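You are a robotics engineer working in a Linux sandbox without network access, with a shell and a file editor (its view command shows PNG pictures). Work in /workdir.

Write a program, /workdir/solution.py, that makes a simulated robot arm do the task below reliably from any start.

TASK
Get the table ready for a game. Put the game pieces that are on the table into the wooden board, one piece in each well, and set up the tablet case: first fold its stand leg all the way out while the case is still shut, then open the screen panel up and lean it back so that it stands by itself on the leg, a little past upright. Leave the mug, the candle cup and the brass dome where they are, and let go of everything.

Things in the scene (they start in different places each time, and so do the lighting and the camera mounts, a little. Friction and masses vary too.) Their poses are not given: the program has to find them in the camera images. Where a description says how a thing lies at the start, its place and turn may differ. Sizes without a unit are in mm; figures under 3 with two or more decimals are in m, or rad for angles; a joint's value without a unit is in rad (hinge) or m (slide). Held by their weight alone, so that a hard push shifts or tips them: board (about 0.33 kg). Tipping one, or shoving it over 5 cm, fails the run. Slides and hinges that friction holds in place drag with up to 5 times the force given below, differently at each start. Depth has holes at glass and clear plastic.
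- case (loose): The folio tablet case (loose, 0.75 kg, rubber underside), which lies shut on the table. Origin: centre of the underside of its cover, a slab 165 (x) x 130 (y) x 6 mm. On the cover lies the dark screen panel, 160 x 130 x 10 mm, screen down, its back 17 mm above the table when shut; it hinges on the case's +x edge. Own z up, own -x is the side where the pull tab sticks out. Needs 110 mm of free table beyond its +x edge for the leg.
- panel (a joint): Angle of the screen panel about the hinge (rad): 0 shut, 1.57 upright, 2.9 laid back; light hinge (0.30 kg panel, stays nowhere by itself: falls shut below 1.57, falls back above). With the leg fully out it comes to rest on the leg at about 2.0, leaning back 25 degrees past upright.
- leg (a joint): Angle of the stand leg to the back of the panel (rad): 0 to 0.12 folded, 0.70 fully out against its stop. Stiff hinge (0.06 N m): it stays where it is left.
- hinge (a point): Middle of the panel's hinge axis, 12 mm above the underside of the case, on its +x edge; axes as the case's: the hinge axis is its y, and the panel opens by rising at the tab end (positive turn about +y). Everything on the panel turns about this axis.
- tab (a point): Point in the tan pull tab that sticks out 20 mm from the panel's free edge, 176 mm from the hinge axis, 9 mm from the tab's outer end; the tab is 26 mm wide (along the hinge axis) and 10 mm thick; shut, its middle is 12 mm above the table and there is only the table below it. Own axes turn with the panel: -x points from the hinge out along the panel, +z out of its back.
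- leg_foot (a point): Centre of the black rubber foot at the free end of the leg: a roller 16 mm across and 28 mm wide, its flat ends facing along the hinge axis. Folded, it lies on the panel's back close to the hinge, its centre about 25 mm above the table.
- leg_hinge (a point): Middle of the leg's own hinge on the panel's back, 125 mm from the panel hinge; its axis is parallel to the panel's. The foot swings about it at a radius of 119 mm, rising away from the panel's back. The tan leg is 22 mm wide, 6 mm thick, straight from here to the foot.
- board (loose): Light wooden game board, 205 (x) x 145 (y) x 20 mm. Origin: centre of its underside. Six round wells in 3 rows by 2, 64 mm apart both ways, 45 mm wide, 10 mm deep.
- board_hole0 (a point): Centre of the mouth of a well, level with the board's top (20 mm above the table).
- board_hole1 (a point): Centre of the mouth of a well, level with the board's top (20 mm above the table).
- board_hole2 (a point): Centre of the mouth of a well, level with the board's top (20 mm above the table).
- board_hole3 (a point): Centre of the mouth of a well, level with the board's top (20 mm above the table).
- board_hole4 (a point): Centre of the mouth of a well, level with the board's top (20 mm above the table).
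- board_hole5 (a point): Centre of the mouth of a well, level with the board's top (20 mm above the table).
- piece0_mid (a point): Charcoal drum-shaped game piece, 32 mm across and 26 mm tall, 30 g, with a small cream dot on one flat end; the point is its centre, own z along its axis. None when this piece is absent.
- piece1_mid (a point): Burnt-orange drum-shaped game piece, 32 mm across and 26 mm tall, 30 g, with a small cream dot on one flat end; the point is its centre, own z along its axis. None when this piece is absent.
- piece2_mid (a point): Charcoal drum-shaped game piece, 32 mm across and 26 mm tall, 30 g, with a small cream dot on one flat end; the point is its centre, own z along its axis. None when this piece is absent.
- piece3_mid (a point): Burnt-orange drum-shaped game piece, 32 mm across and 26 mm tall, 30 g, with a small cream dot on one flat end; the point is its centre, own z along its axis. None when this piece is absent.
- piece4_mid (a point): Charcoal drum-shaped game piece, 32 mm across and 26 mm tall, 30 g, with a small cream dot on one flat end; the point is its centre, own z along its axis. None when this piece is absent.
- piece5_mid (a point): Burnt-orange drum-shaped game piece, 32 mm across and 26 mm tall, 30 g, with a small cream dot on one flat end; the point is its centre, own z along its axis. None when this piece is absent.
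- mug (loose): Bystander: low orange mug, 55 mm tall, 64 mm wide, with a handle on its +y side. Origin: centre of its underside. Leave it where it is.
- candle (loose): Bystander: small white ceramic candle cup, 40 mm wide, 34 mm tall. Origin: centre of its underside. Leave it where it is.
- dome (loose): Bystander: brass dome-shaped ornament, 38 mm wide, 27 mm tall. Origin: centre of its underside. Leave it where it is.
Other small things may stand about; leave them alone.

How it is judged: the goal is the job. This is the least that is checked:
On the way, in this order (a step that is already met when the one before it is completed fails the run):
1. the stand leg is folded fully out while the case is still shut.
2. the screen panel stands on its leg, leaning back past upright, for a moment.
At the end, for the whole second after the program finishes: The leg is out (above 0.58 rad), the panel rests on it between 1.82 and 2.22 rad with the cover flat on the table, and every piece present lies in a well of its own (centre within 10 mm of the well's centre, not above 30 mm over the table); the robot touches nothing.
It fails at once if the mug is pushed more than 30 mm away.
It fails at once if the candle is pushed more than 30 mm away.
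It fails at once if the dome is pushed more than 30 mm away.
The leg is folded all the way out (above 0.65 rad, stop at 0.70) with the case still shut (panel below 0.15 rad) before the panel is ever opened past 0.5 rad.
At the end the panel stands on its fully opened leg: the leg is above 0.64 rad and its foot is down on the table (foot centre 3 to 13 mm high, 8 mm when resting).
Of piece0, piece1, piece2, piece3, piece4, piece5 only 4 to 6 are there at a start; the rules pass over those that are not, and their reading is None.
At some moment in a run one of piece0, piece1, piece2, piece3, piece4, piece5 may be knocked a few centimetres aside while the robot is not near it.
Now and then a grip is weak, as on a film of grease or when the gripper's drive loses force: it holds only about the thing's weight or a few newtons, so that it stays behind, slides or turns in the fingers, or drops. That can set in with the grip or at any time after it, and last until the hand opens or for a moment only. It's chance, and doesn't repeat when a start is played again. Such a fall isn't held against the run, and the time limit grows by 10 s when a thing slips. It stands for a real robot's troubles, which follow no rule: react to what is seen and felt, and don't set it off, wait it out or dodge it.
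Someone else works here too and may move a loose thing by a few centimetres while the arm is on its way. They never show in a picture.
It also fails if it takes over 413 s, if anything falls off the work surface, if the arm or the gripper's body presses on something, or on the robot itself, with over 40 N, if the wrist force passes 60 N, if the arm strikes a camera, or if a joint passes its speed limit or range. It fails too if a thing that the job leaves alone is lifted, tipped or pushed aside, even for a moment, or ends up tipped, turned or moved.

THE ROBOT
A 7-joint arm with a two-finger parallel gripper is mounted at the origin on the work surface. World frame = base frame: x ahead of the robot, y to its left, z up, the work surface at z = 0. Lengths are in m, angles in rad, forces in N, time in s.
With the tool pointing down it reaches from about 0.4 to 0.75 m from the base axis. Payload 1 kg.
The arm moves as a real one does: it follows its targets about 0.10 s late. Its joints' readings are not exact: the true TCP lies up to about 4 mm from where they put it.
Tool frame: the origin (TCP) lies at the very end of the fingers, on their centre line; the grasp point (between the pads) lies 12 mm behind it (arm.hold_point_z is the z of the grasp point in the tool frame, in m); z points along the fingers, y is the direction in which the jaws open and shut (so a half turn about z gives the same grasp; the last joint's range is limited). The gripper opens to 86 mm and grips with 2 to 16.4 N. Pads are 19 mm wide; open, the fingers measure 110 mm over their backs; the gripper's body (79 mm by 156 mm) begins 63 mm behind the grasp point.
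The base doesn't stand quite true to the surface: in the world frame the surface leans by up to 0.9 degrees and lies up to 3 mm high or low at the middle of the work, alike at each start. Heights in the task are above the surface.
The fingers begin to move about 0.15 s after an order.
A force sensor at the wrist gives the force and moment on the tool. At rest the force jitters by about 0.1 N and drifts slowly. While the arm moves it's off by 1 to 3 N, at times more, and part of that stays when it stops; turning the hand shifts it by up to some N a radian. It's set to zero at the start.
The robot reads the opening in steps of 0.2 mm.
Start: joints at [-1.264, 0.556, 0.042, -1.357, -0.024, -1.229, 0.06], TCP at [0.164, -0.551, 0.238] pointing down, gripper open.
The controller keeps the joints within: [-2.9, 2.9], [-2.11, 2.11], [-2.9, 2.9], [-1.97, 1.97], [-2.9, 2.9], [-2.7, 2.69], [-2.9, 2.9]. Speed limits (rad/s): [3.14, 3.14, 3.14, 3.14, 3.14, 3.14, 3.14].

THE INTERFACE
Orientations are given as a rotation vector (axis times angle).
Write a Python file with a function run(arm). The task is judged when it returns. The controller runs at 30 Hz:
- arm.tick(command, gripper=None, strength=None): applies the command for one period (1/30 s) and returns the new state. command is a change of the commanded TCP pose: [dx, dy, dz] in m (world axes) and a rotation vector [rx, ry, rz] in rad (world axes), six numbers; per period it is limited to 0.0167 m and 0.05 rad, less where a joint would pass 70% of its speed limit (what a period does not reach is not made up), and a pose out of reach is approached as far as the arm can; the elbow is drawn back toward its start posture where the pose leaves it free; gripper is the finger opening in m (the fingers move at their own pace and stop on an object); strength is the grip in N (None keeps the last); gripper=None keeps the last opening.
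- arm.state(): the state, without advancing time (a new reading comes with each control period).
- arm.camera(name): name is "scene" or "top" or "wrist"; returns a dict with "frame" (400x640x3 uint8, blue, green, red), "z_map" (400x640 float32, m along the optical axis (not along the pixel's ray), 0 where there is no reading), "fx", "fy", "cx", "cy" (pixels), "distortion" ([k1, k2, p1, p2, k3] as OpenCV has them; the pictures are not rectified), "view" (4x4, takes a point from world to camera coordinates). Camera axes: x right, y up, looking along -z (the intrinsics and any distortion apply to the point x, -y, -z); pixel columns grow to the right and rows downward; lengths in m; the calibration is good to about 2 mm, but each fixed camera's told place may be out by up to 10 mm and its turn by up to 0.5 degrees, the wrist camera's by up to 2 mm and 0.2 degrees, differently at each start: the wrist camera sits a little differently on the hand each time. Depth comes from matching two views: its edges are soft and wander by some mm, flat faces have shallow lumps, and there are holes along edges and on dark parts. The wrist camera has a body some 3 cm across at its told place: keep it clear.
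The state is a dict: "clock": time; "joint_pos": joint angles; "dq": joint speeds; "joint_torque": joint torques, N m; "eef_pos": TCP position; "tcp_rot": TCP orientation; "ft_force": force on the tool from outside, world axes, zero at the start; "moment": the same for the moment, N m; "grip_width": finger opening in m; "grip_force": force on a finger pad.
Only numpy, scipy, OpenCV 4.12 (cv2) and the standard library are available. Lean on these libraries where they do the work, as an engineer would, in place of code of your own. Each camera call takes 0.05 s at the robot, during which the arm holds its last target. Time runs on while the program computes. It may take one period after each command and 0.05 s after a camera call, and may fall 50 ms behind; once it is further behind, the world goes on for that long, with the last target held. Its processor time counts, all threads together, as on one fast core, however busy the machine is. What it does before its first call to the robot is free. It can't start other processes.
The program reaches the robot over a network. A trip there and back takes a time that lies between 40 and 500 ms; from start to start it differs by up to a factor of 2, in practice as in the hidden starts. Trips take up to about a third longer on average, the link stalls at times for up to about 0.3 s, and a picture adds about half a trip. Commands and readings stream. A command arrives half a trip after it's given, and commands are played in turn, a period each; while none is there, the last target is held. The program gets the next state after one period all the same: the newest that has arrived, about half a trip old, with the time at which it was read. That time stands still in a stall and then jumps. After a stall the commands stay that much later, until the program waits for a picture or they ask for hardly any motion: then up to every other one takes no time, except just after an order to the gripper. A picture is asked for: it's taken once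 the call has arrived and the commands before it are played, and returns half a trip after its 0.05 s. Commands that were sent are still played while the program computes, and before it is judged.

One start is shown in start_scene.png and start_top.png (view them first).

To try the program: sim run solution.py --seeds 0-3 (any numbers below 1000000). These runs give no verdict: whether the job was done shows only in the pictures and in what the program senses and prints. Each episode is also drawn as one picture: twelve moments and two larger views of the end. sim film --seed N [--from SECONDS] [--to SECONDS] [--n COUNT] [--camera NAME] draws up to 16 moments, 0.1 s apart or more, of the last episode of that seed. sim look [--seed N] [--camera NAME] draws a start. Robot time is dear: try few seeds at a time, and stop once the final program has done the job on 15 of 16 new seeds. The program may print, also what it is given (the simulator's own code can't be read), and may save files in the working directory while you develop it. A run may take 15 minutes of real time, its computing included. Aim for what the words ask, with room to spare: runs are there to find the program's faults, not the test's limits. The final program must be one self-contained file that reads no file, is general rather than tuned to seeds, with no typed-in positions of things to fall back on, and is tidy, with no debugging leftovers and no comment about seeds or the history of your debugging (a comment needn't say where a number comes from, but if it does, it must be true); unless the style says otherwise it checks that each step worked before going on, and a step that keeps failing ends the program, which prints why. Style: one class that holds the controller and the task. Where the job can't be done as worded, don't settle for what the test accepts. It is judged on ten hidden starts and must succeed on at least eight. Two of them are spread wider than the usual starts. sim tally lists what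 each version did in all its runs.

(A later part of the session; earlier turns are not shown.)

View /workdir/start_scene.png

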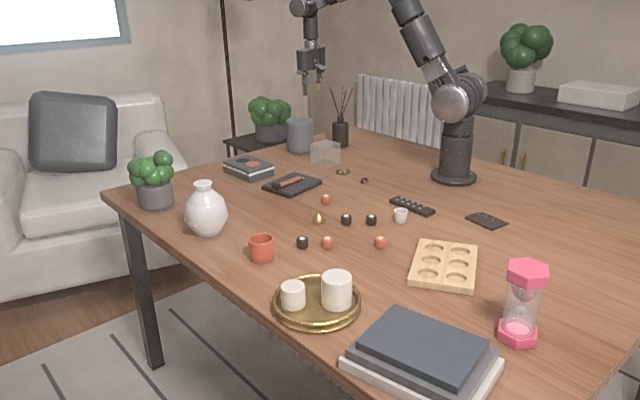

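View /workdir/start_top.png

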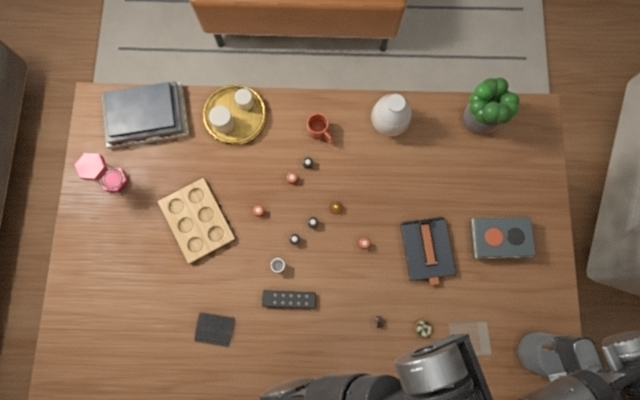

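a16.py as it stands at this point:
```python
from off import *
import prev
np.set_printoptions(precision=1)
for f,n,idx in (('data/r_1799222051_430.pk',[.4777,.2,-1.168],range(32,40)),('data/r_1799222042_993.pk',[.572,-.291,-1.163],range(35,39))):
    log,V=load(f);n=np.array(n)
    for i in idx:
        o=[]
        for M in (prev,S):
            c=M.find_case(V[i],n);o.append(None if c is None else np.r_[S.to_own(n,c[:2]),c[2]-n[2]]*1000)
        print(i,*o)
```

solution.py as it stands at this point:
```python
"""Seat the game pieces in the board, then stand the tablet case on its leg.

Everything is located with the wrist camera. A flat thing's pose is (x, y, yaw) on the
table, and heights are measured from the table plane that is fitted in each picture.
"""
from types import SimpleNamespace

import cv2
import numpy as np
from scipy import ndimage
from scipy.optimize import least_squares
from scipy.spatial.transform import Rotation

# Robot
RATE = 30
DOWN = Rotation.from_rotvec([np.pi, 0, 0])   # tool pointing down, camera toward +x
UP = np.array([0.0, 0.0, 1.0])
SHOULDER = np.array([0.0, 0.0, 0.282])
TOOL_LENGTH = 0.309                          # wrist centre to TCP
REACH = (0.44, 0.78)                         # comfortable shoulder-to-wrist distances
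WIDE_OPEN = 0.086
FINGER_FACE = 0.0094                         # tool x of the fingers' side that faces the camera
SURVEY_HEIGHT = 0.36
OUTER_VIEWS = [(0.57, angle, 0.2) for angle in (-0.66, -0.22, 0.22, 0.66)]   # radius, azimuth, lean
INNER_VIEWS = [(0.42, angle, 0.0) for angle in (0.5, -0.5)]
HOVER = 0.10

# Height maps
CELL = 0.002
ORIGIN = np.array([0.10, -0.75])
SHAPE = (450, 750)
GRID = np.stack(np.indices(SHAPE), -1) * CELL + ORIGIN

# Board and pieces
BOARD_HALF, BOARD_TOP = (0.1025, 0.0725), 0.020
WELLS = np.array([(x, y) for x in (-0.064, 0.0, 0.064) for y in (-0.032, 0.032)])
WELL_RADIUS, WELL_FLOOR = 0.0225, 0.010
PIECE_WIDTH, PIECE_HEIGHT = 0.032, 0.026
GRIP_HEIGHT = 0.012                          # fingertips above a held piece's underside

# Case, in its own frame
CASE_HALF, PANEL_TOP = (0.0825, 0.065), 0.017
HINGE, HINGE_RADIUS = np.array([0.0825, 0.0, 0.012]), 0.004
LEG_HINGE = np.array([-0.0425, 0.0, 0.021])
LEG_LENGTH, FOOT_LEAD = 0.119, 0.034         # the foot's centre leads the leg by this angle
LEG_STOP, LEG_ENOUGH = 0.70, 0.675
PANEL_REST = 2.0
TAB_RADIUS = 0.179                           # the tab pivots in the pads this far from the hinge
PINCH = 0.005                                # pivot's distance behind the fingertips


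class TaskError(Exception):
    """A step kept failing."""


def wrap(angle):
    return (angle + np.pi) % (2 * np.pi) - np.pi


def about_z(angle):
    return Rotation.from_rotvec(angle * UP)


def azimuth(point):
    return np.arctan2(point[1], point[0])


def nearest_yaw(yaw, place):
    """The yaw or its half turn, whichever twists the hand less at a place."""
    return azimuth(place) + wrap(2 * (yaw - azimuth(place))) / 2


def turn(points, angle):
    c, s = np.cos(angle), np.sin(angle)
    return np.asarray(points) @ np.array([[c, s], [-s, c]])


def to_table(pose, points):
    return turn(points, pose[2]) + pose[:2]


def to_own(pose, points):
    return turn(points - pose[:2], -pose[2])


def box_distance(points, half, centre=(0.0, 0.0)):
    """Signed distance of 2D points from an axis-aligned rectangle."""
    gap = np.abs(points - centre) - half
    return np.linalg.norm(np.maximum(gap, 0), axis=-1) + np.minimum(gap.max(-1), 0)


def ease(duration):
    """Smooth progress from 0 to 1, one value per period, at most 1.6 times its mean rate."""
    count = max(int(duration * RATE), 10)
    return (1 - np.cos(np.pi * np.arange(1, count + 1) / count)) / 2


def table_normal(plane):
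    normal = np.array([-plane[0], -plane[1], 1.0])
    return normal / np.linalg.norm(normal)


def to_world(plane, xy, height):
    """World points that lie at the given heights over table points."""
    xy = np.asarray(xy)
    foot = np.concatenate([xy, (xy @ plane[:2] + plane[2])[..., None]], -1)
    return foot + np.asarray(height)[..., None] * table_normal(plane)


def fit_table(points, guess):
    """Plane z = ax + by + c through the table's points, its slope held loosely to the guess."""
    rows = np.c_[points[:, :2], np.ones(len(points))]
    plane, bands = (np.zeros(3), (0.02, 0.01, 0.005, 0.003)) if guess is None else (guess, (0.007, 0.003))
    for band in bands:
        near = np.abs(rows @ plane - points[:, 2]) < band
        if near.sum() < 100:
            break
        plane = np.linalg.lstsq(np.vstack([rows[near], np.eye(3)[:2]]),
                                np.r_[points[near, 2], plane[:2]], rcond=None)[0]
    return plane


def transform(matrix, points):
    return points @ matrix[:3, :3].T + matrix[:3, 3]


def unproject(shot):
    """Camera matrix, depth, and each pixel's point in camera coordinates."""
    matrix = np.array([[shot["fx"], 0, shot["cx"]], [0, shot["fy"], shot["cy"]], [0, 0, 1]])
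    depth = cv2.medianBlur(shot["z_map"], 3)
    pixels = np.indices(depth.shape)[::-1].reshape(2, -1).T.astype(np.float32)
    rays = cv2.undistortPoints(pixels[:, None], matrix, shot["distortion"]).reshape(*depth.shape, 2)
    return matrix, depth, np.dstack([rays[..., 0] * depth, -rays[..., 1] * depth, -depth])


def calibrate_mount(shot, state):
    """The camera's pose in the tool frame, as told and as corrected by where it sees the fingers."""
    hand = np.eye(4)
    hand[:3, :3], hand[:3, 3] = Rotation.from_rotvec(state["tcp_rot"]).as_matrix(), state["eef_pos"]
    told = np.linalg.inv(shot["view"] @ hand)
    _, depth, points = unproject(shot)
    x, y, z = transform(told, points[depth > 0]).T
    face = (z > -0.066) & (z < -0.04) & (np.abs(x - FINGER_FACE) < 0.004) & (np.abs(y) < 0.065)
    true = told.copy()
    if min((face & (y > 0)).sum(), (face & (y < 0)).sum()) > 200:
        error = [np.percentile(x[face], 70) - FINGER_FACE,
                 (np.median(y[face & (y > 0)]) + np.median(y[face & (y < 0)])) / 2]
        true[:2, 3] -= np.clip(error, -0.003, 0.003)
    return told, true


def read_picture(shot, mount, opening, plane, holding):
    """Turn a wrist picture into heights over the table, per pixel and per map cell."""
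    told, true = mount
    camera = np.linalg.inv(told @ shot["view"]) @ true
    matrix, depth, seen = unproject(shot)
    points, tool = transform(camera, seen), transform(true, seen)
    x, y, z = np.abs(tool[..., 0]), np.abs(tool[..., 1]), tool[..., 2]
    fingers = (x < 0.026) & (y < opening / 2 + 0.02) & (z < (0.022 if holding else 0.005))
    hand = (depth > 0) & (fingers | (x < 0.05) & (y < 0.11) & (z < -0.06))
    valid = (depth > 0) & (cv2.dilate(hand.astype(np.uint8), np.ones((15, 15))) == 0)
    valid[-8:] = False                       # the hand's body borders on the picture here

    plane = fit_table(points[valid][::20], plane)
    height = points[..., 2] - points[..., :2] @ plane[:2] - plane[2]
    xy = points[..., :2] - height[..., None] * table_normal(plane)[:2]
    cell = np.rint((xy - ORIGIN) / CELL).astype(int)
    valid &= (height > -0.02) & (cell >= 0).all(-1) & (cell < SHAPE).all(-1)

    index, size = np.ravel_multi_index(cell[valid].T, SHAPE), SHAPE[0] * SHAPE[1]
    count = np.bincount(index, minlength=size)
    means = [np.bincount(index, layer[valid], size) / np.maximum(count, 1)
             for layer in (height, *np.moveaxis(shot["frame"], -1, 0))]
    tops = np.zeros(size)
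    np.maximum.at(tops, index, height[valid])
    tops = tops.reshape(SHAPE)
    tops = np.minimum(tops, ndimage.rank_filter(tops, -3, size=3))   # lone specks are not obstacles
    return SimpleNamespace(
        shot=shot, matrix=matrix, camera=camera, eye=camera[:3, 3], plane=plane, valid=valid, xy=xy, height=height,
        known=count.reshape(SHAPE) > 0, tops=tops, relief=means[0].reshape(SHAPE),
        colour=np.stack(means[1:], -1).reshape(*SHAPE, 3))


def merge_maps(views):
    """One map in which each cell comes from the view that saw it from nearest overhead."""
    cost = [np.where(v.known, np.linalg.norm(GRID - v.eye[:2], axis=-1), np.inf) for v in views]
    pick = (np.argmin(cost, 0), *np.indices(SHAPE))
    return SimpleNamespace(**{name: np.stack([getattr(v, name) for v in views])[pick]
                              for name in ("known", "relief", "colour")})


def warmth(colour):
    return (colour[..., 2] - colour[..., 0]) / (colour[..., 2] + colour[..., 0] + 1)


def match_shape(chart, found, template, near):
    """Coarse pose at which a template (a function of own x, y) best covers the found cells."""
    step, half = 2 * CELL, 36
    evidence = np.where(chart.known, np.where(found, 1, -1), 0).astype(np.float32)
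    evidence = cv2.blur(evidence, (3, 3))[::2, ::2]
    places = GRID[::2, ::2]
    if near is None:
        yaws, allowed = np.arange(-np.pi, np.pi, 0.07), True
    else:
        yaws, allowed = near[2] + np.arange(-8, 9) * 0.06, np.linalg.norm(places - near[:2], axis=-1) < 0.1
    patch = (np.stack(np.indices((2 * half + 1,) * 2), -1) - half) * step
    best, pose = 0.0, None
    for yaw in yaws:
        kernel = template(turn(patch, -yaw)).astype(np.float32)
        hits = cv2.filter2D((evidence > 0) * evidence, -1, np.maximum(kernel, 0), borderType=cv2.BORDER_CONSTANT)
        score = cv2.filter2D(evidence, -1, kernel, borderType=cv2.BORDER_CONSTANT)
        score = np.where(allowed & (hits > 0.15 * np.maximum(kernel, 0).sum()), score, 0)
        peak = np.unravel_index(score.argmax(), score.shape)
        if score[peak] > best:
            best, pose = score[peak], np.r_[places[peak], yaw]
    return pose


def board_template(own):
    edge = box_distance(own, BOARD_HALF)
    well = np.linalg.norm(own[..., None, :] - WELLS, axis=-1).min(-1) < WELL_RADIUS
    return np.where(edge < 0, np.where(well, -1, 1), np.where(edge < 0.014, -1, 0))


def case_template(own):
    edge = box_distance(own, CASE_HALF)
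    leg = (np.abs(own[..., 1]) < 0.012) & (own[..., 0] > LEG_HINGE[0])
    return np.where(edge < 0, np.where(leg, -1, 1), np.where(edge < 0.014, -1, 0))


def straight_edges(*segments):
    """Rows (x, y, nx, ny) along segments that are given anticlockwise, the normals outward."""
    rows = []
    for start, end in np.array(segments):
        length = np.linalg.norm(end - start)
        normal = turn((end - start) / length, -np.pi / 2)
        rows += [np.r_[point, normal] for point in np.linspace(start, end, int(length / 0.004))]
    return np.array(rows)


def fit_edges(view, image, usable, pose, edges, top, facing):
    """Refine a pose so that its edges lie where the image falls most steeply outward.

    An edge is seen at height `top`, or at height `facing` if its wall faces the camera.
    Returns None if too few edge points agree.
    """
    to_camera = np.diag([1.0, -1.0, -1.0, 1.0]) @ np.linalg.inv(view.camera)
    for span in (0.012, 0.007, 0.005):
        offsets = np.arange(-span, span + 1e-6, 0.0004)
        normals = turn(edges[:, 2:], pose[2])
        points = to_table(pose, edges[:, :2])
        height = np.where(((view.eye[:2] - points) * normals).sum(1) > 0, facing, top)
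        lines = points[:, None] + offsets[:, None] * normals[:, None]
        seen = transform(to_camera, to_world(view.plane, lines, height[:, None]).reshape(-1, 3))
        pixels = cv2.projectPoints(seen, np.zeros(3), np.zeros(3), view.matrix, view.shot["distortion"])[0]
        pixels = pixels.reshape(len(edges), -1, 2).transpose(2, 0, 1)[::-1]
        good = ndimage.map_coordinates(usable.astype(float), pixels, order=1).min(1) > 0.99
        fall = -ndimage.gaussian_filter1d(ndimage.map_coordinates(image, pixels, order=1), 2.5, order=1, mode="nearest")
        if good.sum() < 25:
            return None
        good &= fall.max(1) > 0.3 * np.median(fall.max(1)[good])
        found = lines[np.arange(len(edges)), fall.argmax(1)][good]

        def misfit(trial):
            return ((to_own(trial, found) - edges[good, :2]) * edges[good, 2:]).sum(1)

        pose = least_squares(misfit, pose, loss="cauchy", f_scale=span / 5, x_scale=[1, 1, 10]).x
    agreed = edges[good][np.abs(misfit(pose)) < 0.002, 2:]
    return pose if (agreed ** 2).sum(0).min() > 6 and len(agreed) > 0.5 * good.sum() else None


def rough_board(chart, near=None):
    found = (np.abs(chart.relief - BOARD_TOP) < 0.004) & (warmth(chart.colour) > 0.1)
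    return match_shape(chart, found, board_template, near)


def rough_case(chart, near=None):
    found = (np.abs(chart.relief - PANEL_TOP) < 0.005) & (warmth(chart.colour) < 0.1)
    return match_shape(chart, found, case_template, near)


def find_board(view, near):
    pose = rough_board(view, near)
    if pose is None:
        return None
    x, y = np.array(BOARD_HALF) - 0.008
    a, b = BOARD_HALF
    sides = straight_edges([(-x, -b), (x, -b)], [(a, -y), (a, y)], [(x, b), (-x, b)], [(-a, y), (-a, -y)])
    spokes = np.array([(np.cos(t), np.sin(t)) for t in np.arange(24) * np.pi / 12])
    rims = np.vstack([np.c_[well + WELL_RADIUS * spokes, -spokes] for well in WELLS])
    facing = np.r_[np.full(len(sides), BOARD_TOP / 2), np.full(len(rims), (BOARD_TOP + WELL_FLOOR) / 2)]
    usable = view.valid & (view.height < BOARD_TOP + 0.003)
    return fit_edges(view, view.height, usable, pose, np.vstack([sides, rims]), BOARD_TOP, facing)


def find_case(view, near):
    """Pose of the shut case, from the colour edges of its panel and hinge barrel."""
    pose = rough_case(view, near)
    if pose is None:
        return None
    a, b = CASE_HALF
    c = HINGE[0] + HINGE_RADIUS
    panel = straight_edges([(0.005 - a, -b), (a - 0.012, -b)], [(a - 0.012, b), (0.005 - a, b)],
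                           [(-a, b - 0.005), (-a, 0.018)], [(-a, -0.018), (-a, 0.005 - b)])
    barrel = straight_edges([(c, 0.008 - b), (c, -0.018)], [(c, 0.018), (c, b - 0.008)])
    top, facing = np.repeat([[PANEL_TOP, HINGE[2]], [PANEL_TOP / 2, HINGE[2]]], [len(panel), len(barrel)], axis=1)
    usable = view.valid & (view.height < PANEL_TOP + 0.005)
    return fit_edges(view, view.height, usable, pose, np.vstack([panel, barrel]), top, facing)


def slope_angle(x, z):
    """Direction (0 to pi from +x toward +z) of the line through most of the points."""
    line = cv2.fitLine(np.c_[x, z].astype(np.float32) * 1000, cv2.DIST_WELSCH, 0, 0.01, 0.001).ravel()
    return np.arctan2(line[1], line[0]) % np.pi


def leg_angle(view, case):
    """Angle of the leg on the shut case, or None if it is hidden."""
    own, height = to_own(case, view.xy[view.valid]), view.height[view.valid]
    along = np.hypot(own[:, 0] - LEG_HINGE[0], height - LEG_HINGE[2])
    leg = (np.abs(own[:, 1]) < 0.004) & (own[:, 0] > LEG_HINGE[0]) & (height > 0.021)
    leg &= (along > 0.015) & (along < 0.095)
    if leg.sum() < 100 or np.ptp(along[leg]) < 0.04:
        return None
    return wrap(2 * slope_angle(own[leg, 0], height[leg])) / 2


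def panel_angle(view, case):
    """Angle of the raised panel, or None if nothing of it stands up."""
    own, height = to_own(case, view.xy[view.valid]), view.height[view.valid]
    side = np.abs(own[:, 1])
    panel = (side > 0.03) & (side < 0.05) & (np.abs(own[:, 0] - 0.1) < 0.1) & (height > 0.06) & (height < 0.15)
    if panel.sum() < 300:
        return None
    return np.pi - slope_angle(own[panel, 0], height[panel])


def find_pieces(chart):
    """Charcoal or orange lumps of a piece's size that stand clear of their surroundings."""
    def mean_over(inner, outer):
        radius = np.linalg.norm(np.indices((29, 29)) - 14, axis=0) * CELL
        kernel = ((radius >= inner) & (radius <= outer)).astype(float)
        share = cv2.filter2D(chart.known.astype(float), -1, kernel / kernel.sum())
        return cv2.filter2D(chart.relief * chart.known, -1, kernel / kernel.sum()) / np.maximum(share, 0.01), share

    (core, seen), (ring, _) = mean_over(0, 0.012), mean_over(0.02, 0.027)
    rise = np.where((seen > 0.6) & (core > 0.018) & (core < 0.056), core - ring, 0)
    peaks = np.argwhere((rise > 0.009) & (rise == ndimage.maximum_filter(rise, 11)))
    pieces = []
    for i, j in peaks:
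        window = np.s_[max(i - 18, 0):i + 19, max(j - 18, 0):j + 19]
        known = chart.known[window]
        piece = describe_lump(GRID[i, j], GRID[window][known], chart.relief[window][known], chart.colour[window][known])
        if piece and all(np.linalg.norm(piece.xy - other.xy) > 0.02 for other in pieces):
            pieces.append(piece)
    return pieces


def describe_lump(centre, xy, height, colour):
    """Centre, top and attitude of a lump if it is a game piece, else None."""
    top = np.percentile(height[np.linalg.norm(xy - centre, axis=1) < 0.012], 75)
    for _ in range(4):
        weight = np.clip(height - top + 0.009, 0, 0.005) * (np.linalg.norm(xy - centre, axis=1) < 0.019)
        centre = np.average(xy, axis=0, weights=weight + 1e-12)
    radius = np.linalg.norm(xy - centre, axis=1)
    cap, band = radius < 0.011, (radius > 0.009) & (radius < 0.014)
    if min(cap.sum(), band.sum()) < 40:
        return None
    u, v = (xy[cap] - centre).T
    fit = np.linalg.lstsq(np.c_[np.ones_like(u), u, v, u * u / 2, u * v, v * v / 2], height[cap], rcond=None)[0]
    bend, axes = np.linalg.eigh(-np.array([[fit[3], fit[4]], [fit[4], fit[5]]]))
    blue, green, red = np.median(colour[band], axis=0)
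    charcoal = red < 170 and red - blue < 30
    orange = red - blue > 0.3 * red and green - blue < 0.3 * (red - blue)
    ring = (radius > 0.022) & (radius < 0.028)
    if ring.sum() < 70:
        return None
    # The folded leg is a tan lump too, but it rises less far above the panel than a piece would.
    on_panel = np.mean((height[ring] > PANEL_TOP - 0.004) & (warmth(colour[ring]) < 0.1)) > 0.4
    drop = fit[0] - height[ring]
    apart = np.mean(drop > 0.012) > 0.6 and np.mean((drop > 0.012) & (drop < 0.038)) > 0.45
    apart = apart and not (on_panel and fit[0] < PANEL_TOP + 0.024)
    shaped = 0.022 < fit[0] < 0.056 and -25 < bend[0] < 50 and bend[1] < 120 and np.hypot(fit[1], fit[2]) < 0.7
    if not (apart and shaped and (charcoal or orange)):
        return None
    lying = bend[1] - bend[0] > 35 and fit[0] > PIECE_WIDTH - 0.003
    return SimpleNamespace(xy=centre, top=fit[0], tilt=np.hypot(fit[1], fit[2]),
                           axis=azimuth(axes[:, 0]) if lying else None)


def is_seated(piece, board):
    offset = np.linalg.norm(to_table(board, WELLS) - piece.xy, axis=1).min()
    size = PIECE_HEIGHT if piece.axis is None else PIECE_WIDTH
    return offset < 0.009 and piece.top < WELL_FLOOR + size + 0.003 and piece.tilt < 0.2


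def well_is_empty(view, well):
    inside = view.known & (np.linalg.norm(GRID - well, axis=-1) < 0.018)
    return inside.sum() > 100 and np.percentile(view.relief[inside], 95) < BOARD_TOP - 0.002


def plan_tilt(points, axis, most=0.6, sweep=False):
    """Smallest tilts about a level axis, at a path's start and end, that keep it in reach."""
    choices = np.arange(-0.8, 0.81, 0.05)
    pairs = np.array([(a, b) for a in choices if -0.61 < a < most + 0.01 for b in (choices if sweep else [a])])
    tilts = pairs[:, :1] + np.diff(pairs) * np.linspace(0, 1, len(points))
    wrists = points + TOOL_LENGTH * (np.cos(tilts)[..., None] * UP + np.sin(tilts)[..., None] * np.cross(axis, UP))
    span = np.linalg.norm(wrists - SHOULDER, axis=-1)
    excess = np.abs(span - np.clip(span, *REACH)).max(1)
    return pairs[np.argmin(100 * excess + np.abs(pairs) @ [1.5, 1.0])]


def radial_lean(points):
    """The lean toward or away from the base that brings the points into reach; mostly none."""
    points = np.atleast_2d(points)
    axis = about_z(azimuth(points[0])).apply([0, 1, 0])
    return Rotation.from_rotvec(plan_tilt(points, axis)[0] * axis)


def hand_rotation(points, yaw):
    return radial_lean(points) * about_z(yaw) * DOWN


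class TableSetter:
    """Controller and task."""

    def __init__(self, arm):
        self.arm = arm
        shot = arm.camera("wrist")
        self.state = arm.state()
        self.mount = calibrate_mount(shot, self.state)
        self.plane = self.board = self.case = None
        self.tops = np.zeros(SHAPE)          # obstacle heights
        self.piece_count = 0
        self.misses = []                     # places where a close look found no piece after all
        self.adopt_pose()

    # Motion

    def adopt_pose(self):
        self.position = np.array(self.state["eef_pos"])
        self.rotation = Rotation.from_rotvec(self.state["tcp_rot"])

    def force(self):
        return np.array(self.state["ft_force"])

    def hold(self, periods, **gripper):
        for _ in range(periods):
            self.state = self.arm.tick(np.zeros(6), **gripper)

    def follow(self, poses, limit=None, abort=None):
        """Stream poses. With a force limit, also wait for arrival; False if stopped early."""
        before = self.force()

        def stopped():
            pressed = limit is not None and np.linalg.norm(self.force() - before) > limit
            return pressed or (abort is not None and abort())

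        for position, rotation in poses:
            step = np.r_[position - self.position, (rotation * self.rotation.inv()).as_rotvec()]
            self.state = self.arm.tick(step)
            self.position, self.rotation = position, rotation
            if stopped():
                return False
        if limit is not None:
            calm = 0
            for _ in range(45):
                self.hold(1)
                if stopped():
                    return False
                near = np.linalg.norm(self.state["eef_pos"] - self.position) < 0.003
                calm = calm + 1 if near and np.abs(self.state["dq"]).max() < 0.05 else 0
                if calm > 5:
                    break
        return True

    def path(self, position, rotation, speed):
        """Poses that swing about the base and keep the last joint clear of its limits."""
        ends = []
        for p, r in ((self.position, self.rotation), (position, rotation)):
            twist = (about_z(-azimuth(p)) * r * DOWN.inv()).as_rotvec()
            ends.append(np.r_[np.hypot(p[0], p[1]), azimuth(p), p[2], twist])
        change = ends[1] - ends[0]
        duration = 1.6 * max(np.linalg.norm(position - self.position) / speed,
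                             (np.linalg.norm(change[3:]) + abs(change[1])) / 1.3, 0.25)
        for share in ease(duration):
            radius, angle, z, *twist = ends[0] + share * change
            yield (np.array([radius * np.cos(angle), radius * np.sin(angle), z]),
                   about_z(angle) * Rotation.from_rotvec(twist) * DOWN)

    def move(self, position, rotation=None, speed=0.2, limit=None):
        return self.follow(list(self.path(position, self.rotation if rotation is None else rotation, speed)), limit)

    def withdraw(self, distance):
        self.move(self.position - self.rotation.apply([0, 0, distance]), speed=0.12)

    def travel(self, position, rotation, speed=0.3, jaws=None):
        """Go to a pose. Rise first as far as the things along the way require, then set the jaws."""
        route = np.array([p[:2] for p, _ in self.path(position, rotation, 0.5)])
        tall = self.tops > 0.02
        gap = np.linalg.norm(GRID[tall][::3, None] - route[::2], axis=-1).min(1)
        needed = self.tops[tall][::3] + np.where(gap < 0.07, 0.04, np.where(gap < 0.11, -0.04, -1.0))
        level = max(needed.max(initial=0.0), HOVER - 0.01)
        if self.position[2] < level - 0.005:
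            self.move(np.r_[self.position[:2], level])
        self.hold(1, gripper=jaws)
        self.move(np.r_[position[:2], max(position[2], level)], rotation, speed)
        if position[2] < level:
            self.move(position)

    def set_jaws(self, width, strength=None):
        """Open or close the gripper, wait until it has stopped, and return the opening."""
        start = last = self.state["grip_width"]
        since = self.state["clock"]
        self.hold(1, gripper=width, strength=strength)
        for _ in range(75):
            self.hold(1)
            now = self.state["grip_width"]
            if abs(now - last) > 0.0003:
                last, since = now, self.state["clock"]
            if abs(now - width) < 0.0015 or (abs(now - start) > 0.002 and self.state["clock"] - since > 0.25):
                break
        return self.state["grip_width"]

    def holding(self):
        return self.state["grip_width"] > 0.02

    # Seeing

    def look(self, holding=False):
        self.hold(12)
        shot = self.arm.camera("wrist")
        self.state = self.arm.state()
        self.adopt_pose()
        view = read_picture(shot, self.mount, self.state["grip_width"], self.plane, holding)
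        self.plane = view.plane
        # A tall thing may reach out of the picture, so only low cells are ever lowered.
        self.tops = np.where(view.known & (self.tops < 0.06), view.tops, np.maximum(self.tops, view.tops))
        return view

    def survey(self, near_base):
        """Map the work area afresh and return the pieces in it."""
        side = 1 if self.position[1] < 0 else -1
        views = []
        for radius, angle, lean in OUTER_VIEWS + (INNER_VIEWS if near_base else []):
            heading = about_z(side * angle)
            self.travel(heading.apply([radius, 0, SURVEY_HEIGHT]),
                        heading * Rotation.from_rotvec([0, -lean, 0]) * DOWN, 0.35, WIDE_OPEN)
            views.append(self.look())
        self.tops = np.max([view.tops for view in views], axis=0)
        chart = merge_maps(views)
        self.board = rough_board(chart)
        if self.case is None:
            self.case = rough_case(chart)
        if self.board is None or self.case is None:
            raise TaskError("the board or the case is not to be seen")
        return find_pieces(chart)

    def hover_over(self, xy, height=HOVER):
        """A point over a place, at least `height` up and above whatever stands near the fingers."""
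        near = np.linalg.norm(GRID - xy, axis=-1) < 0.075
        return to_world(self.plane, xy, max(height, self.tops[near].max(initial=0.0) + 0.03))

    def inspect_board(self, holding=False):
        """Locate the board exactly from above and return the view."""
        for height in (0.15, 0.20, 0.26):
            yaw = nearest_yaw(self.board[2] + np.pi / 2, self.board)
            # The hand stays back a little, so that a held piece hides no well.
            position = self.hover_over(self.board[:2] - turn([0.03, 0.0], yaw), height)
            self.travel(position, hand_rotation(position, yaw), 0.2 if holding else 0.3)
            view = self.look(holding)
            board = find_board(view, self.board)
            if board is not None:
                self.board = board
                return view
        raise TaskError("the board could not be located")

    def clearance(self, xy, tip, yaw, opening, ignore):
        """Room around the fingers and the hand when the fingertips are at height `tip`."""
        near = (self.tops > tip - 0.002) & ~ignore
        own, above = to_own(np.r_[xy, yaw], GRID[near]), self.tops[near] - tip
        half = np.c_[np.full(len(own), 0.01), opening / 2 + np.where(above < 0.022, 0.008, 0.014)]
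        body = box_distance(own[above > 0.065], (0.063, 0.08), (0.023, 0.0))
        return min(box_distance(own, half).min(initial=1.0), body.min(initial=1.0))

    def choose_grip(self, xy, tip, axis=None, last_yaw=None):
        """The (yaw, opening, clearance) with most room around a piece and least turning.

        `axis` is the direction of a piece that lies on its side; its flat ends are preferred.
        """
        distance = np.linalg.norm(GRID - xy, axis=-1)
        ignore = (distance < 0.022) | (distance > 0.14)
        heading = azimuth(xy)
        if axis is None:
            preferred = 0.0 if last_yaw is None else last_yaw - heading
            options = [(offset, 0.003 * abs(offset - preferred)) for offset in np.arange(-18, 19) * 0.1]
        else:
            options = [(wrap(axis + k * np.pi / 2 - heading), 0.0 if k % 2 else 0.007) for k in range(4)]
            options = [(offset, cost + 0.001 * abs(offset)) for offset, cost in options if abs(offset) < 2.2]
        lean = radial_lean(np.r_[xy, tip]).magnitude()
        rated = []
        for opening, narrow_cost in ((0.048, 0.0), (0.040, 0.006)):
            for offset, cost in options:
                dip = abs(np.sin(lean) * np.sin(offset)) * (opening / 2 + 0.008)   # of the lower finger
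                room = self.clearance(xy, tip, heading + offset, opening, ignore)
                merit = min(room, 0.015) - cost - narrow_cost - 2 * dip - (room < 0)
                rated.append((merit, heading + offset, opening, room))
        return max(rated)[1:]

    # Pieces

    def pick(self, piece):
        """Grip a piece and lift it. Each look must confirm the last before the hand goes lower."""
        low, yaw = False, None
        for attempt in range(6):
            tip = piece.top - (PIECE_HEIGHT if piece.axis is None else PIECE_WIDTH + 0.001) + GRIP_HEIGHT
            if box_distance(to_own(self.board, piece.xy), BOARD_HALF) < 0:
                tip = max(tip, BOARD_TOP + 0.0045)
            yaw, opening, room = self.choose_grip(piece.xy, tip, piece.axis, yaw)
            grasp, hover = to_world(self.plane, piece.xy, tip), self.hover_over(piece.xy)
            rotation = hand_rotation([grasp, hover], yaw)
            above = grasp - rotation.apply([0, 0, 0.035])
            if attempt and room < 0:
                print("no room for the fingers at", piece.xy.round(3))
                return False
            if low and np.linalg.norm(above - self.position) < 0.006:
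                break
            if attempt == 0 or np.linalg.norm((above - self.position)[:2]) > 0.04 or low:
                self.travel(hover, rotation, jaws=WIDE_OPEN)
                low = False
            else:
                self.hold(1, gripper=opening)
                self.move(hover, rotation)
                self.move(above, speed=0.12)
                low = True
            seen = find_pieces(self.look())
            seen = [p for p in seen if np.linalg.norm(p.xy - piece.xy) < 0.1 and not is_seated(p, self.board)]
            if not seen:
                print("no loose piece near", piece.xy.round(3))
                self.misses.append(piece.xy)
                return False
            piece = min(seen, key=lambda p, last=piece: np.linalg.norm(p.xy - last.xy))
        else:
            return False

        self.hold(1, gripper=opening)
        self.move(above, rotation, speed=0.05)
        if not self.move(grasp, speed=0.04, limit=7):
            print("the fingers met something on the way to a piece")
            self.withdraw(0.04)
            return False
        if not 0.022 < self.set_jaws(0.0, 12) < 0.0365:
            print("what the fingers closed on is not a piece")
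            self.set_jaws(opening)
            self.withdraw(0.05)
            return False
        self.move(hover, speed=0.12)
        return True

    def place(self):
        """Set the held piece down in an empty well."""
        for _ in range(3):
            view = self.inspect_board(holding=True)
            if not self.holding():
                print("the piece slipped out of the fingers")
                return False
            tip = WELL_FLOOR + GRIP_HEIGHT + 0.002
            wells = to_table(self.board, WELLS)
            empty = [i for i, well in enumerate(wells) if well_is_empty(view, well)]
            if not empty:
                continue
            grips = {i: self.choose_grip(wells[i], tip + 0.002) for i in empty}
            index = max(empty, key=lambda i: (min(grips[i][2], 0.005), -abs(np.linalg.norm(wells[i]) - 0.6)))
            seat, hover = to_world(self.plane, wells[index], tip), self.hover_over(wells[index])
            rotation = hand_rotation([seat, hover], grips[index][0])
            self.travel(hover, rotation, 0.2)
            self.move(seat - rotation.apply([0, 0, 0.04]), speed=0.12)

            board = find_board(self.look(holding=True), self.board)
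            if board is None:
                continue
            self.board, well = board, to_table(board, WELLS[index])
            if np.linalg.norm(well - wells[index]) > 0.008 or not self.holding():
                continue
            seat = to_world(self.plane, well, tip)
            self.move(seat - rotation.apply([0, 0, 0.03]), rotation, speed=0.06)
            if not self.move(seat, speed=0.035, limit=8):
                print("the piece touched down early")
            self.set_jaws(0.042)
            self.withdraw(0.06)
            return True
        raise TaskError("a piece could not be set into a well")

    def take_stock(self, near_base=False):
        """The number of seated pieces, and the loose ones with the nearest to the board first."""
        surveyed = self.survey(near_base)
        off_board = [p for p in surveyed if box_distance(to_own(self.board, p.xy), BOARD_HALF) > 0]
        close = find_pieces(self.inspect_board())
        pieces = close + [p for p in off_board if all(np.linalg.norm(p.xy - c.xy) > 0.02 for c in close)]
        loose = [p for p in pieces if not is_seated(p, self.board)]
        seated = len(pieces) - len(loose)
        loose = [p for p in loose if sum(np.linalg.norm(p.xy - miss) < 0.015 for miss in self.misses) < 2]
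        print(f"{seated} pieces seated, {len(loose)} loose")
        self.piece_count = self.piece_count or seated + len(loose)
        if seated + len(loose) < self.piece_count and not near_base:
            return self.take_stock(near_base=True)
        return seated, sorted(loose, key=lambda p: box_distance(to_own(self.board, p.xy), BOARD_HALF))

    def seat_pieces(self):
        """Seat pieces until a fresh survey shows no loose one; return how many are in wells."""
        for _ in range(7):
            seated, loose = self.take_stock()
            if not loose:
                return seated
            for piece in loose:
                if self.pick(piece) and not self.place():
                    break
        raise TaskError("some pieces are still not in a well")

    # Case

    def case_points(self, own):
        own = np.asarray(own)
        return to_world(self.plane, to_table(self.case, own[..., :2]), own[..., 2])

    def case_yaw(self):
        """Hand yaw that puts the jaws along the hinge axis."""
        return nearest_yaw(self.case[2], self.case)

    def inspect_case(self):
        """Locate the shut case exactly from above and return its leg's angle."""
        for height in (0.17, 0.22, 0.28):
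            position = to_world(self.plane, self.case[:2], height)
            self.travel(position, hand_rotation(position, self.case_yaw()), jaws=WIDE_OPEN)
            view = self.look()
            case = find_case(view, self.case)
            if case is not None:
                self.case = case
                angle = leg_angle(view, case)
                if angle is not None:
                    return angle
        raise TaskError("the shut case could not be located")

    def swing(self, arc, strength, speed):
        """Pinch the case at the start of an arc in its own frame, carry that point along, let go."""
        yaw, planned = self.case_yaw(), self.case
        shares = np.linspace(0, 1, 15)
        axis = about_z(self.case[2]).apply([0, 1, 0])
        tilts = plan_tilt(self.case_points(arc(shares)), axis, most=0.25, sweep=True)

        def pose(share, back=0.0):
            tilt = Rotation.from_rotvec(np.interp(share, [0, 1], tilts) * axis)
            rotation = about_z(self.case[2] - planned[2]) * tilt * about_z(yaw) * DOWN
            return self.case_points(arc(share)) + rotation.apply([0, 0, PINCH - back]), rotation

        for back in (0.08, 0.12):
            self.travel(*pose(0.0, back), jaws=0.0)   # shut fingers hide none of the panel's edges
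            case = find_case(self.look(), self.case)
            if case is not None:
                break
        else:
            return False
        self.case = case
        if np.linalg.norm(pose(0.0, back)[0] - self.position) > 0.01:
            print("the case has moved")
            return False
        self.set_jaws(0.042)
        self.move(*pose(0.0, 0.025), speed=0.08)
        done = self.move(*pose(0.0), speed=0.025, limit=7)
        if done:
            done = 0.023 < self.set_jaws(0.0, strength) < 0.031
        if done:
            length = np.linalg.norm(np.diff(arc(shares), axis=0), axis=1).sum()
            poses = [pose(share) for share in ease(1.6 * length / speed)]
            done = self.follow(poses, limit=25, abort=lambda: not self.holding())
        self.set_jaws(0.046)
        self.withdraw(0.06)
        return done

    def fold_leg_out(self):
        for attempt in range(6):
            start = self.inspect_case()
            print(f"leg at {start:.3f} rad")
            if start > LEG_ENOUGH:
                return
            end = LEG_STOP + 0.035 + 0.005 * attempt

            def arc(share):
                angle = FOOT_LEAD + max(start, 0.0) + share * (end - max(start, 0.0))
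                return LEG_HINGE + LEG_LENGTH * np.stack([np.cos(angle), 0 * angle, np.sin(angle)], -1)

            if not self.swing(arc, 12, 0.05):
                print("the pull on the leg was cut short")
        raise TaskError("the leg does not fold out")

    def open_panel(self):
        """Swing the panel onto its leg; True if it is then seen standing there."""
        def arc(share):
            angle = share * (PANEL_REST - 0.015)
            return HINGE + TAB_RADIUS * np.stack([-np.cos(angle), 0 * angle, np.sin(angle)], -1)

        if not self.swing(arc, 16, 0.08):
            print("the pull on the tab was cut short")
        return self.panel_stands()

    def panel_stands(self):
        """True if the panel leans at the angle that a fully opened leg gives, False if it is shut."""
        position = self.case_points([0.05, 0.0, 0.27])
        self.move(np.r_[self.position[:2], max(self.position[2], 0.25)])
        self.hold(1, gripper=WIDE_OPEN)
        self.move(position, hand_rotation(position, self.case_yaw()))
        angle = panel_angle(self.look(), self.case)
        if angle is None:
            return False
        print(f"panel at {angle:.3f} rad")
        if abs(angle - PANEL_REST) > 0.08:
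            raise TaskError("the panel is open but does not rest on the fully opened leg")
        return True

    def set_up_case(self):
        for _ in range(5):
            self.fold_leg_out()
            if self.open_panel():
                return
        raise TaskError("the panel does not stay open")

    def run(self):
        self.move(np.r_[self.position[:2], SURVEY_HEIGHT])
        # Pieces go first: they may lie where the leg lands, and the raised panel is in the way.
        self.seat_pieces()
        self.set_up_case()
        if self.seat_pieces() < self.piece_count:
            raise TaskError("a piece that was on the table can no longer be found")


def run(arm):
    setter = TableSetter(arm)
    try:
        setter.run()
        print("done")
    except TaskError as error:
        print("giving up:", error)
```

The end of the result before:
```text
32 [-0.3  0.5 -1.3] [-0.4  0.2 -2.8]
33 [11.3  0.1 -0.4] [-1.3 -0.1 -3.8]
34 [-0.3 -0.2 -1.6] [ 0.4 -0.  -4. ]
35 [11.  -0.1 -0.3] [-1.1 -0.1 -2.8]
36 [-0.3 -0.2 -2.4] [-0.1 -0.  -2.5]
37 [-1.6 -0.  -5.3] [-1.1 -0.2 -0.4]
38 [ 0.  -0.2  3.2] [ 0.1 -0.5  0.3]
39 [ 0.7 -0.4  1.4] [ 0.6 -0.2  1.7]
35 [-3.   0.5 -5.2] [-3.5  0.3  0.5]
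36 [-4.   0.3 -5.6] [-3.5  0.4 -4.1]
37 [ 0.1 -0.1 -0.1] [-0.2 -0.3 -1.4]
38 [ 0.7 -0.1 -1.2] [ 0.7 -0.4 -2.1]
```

```bash
cd /workdir; python3 - <<'E'
s=open('solution.py').read()
def rep(a,b):
    global s
    assert s.count(a)==1,(s.count(a),a)
    s=s.replace(a,b)
rep("from the colour edges of its panel","from the edges of its panel")
rep("def fit_edges(view, image, usable, pose, edges, top, facing):\n    \"\"\"Refine a pose so that its edges lie where the image falls most steeply outward.",
    "def fit_edges(view, usable, pose, edges, top, facing):\n    \"\"\"Refine a pose so that its edges lie where the height falls most steeply outward.")
rep("        fall = -ndimage.gaussian_filter1d(ndimage.map_coordinates(image, pixels, order=1), 2.5, order=1, mode=\"nearest\")",
    "        profiles = ndimage.map_coordinates(view.height, pixels, order=1)\n        fall = -ndimage.gaussian_filter1d(profiles, 2.5, order=1, mode=\"nearest\")")
s=s.replace("fit_edges(view, view.height, ","fit_edges(view, ")
rep('''    top, facing = np.repeat([[PANEL_TOP, HINGE[2]], [PANEL_TOP / 2, HINGE[2]]], [len(panel), len(barrel)], axis=1)
''','''    counts = [len(panel), len(barrel)]
    top, facing = np.repeat([PANEL_TOP, HINGE[2]], counts), np.repeat([PANEL_TOP / 2, HINGE[2]], counts)
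''')
rep("    tilt" if False else '''    shaped = 0.022 < fit[0] < 0.056 and -25 < bend[0] < 50 and bend[1] < 120 and np.hypot(fit[1], fit[2]) < 0.7
''','''    # A piece's top is straight in at least one direction; the dome bulges and the cups are hollow.
    shaped = 0.022 < fit[0] < 0.056 and -25 < bend[0] < 50 and bend[1] < 120 and np.hypot(fit[1], fit[2]) < 0.7
''')
open('solution.py','w').write(s)
E
python3 a16.py | tail -4; sed -n '1,/^class TableSetter/p' solution.py | sed -n 1,340p | grep -n "bend\|#" | head -40; time sim run solution.py --seeds 200-215
```

```text
35 [-3.   0.5 -5.2] [-3.5  0.3  0.5]
36 [-4.   0.3 -5.6] [-3.5  0.4 -4.1]
37 [ 0.1 -0.1 -0.1] [-0.2 -0.3 -1.4]
38 [ 0.7 -0.1 -1.2] [ 0.7 -0.4 -2.1]
14:# Robot
16:DOWN = Rotation.from_rotvec([np.pi, 0, 0])   # tool pointing down, camera toward +x
19:TOOL_LENGTH = 0.309                          # wrist centre to TCP
20:REACH = (0.44, 0.78)                         # comfortable shoulder-to-wrist distances
22:FINGER_FACE = 0.0094                         # tool x of the fingers' side that faces the camera
24:OUTER_VIEWS = [(0.57, angle, 0.2) for angle in (-0.66, -0.22, 0.22, 0.66)]   # radius, azimuth, lean
28:# Height maps
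34:# Board and pieces
39:GRIP_HEIGHT = 0.012                          # fingertips above a held piece's underside
41:# Case, in its own frame
45:LEG_LENGTH, FOOT_LEAD = 0.119, 0.034         # the foot's centre leads the leg by this angle
48:TAB_RADIUS = 0.179                           # the tab pivots in the pads this far from the hinge
49:PINCH = 0.005                                # pivot's distance behind the fingertips
162:    valid[-8:] = False                       # the hand's body borders on the picture here
177:    tops = np.minimum(tops, ndimage.rank_filter(tops, -3, size=3))   # lone specks are not obstacles
seed 200: ran (177.79 s, 12.82 s of it while the program computed)
  peaks (forces smoothed over 0.04 s; joint_speed as a share of its limit): {'wrist_N': 6.16, 'joint_speed': 0.35}
  printed:
    0 pieces seated, 5 loose
    5 pieces seated, 0 loose
    leg at 0.064 rad
    leg at 0.691 rad
    panel at 2.001 rad
    5 pieces seated, 0 loose
    done
seed 201: ran (217.74 s, 13.77 s of it while the program computed)
  peaks (forces smoothed over 0.04 s; joint_speed as a share of its limit): {'wrist_N': 5.69, 'joint_speed': 0.36}; upsets: ['piece3 knocked at 9.4 s']
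  printed:
    0 pieces seated, 6 loose
    6 pieces seated, 0 loose
    leg at 0.062 rad
    leg at 0.698 rad
    panel at 2.003 rad
    6 pieces seated, 0 loose
    done
seed 202: ran (161.7 s, 11.4 s of it while the program computed)
  peaks (forces smoothed over 0.04 s; joint_speed as a share of its limit): {'wrist_N': 6.55, 'joint_speed': 0.37}; upsets: ['piece1 knocked at 37.5 s']
  printed:
    0 pieces seated, 4 loose
    4 pieces seated, 0 loose
    leg at 0.057 rad
    leg at 0.704 rad
    panel at 2.002 rad
    4 pieces seated, 0 loose
    done
seed 203: ran (196.19 s, 12.71 s of it while the program computed)
  peaks (forces smoothed over 0.04 s; joint_speed as a share of its limit): {'wrist_N': 5.2, 'joint_speed': 0.34}; upsets: ['piece5 knocked at 12.8 s', 'case was moved 23 mm at 106.7 s']
  printed:
    0 pieces seated, 5 loose
    5 pieces seated, 0 loose
    leg at 0.034 rad
    leg at 0.699 rad
    panel at 2.007 rad
    5 pieces seated, 0 loose
    done
seed 204: ran (255.62 s, 19.43 s of it while the program computed)
  peaks (forces smoothed over 0.04 s; joint_speed as a share of its limit): {'wrist_N': 3.33, 'joint_speed': 0.35}; upsets: ['piece0 knocked at 20.7 s']
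  printed:
    0 pieces seated, 5 loose
    no room for the fingers at [ 0.725 -0.165]
    the piece slipped out of the fingers
    3 pieces seated, 2 loose
    no room for the fingers at [ 0.726 -0.165]
    4 pieces seated, 1 loose
    no room for the fingers at [ 0.726 -0.165]
    4 pieces seated, 1 loose
    no room for the fingers at [ 0.726 -0.166]
    4 pieces seated, 1 loose
    no room for the fingers at [ 0.726 -0.165]
    4 pieces seated, 1 loose
    no room for the fingers at [ 0.726 -0.166]
    4 pieces seated, 1 loose
    no room for the fingers at [ 0.726 -0.166]
    giving up: some pieces are still not in a well
seed 205: ran (221.52 s, 14.83 s of it while the program computed)
  peaks (forces smoothed over 0.04 s; joint_speed as a share of its limit): {'wrist_N': 7.21, 'joint_speed': 0.38}; upsets: ['piece0 knocked at 11.7 s', 'case was moved 21 mm at 97.8 s']
  printed:
    0 pieces seated, 5 loose
    the piece slipped out of the fingers
    1 pieces seated, 4 loose
    5 pieces seated, 0 loose
    leg at -0.001 rad
    leg at 0.705 rad
    panel at 1.996 rad
    5 pieces seated, 0 loose
    done
seed 206: ran (235.32 s, 15.47 s of it while the program computed)
  peaks (forces smoothed over 0.04 s; joint_speed as a share of its limit): {'wrist_N': 6.38, 'joint_speed': 0.38}; upsets: ['piece3 knocked at 52.1 s', 'case was moved 22 mm at 148.4 s']
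  printed:
    0 pieces seated, 6 loose
    no loose piece near [0.541 0.079]
    5 pieces seated, 1 loose
    6 pieces seated, 0 loose
    leg at 0.116 rad
    leg at 0.688 rad
    panel at 2.010 rad
    6 pieces seated, 0 loose
    done
seed 207: ran (209.26 s, 13.65 s of it while the program computed)
  peaks (forces smoothed over 0.04 s; joint_speed as a share of its limit): {'wrist_N': 9.77, 'joint_speed': 0.36}; upsets: ['piece3 knocked at 58.0 s', 'case was moved 16 mm at 102.7 s']
  printed:
    0 pieces seated, 6 loose
    6 pieces seated, 0 loose
    leg at 0.030 rad
    leg at 0.695 rad
    panel at 2.001 rad
    6 pieces seated, 0 loose
    done
seed 208: ran (191.37 s, 13.75 s of it while the program computed)
  peaks (forces smoothed over 0.04 s; joint_speed as a share of its limit): {'wrist_N': 6.06, 'joint_speed': 0.34}; upsets: ['piece0 knocked at 27.2 s']
  printed:
    0 pieces seated, 4 loose
    the piece slipped out of the fingers
    2 pieces seated, 2 loose
    4 pieces seated, 0 loose
    leg at 0.032 rad
    leg at 0.691 rad
    panel at 2.001 rad
    4 pieces seated, 0 loose
    done
seed 209: ran (203.46 s, 13.57 s of it while the program computed)
  peaks (forces smoothed over 0.04 s; joint_speed as a share of its limit): {'wrist_N': 5.59, 'joint_speed': 0.34}
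  printed:
    0 pieces seated, 6 loose
    6 pieces seated, 0 loose
    leg at 0.014 rad
    leg at 0.675 rad
    panel at 1.995 rad
    6 pieces seated, 0 loose
    done
seed 210: ran (171.77 s, 11.54 s of it while the program computed)
  peaks (forces smoothed over 0.04 s; joint_speed as a share of its limit): {'wrist_N': 6.11, 'joint_speed': 0.34}; upsets: ['piece3 knocked at 36.8 s', 'case was moved 23 mm at 123.6 s']
  printed:
    0 pieces seated, 4 loose
    4 pieces seated, 0 loose
    leg at 0.040 rad
    leg at 0.697 rad
    panel at 1.999 rad
    4 pieces seated, 0 loose
    done
seed 211: ran (189.41 s, 12.47 s of it while the program computed)
  peaks (forces smoothed over 0.04 s; joint_speed as a share of its limit): {'wrist_N': 6.08, 'joint_speed': 0.36}; upsets: ['piece5 knocked at 30.4 s', 'case was moved 22 mm at 84.8 s']
  printed:
    0 pieces seated, 5 loose
    5 pieces seated, 0 loose
    leg at 0.008 rad
    leg at 0.708 rad
    panel at 2.010 rad
    5 pieces seated, 0 loose
    done
seed 212: ran (165.86 s, 11.2 s of it while the program computed)
  peaks (forces smoothed over 0.04 s; joint_speed as a share of its limit): {'wrist_N': 6.27, 'joint_speed': 0.35}
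  printed:
    0 pieces seated, 4 loose
    4 pieces seated, 0 loose
    leg at 0.009 rad
    leg at 0.691 rad
    panel at 2.004 rad
    4 pieces seated, 0 loose
    done
seed 213: ran (154.59 s, 11.42 s of it while the program computed)
  peaks (forces smoothed over 0.04 s; joint_speed as a share of its limit): {'wrist_N': 6.65, 'joint_speed': 0.35}
  printed:
    0 pieces seated, 4 loose
    4 pieces seated, 0 loose
    leg at 0.064 rad
    leg at 0.692 rad
    panel at 1.994 rad
    4 pieces seated, 0 loose
    done
seed 214: ran (163.54 s, 11.41 s of it while the program computed)
  peaks (forces smoothed over 0.04 s; joint_speed as a share of its limit): {'wrist_N': 6.75, 'joint_speed': 0.34}; upsets: ['piece5 knocked at 19.0 s', 'case was moved 24 mm at 60.2 s']
  printed:
    0 pieces seated, 4 loose
    4 pieces seated, 0 loose
    leg at 0.019 rad
    leg at 0.698 rad
    panel at 2.005 rad
    4 pieces seated, 0 loose
    done
seed 215: ran (200.71 s, 12.3 s of it while the program computed)
  peaks (forces smoothed over 0.04 s; joint_speed as a share of its limit): {'wrist_N': 7.71, 'joint_speed': 0.35}; upsets: ['piece1 knocked at 48.1 s', 'case was moved 25 mm at 66.8 s']
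  printed:
    0 pieces seated, 5 loose
    5 pieces seated, 0 loose
    leg at 0.087 rad
    leg at 0.689 rad
    panel at 2.000 rad
    5 pieces seated, 0 loose
    done
seed 200 drawn, picture: /workdir/pics/film_46_200.png
seed 201 drawn, picture: /workdir/pics/film_46_201.png
seed 202 drawn, picture: /workdir/pics/film_46_202.png
seed 203 drawn, picture: /workdir/pics/film_46_203.png
seed 204 drawn, picture: /workdir/pics/film_46_204.png
seed 205 drawn, picture: /workdir/pics/film_46_205.png
seed 206 drawn, picture: /workdir/pics/film_46_206.png
seed 207 drawn, picture: /workdir/pics/film_46_207.png
seed 208 drawn, picture: /workdir/pics/film_46_208.png
seed 209 drawn, picture: /workdir/pics/film_46_209.png
seed 210 drawn, picture: /workdir/pics/film_46_210.png
seed 211 drawn, picture: /workdir/pics/film_46_211.png
seed 212 drawn, picture: /workdir/pics/film_46_212.png
seed 213 drawn, picture: /workdir/pics/film_46_213.png
seed 214 drawn, picture: /workdir/pics/film_46_214.png
seed 215 drawn, picture: /workdir/pics/film_46_215.png
16 run

real	12m52.253s
user	0m0.026s
sys	0m0.005s
```

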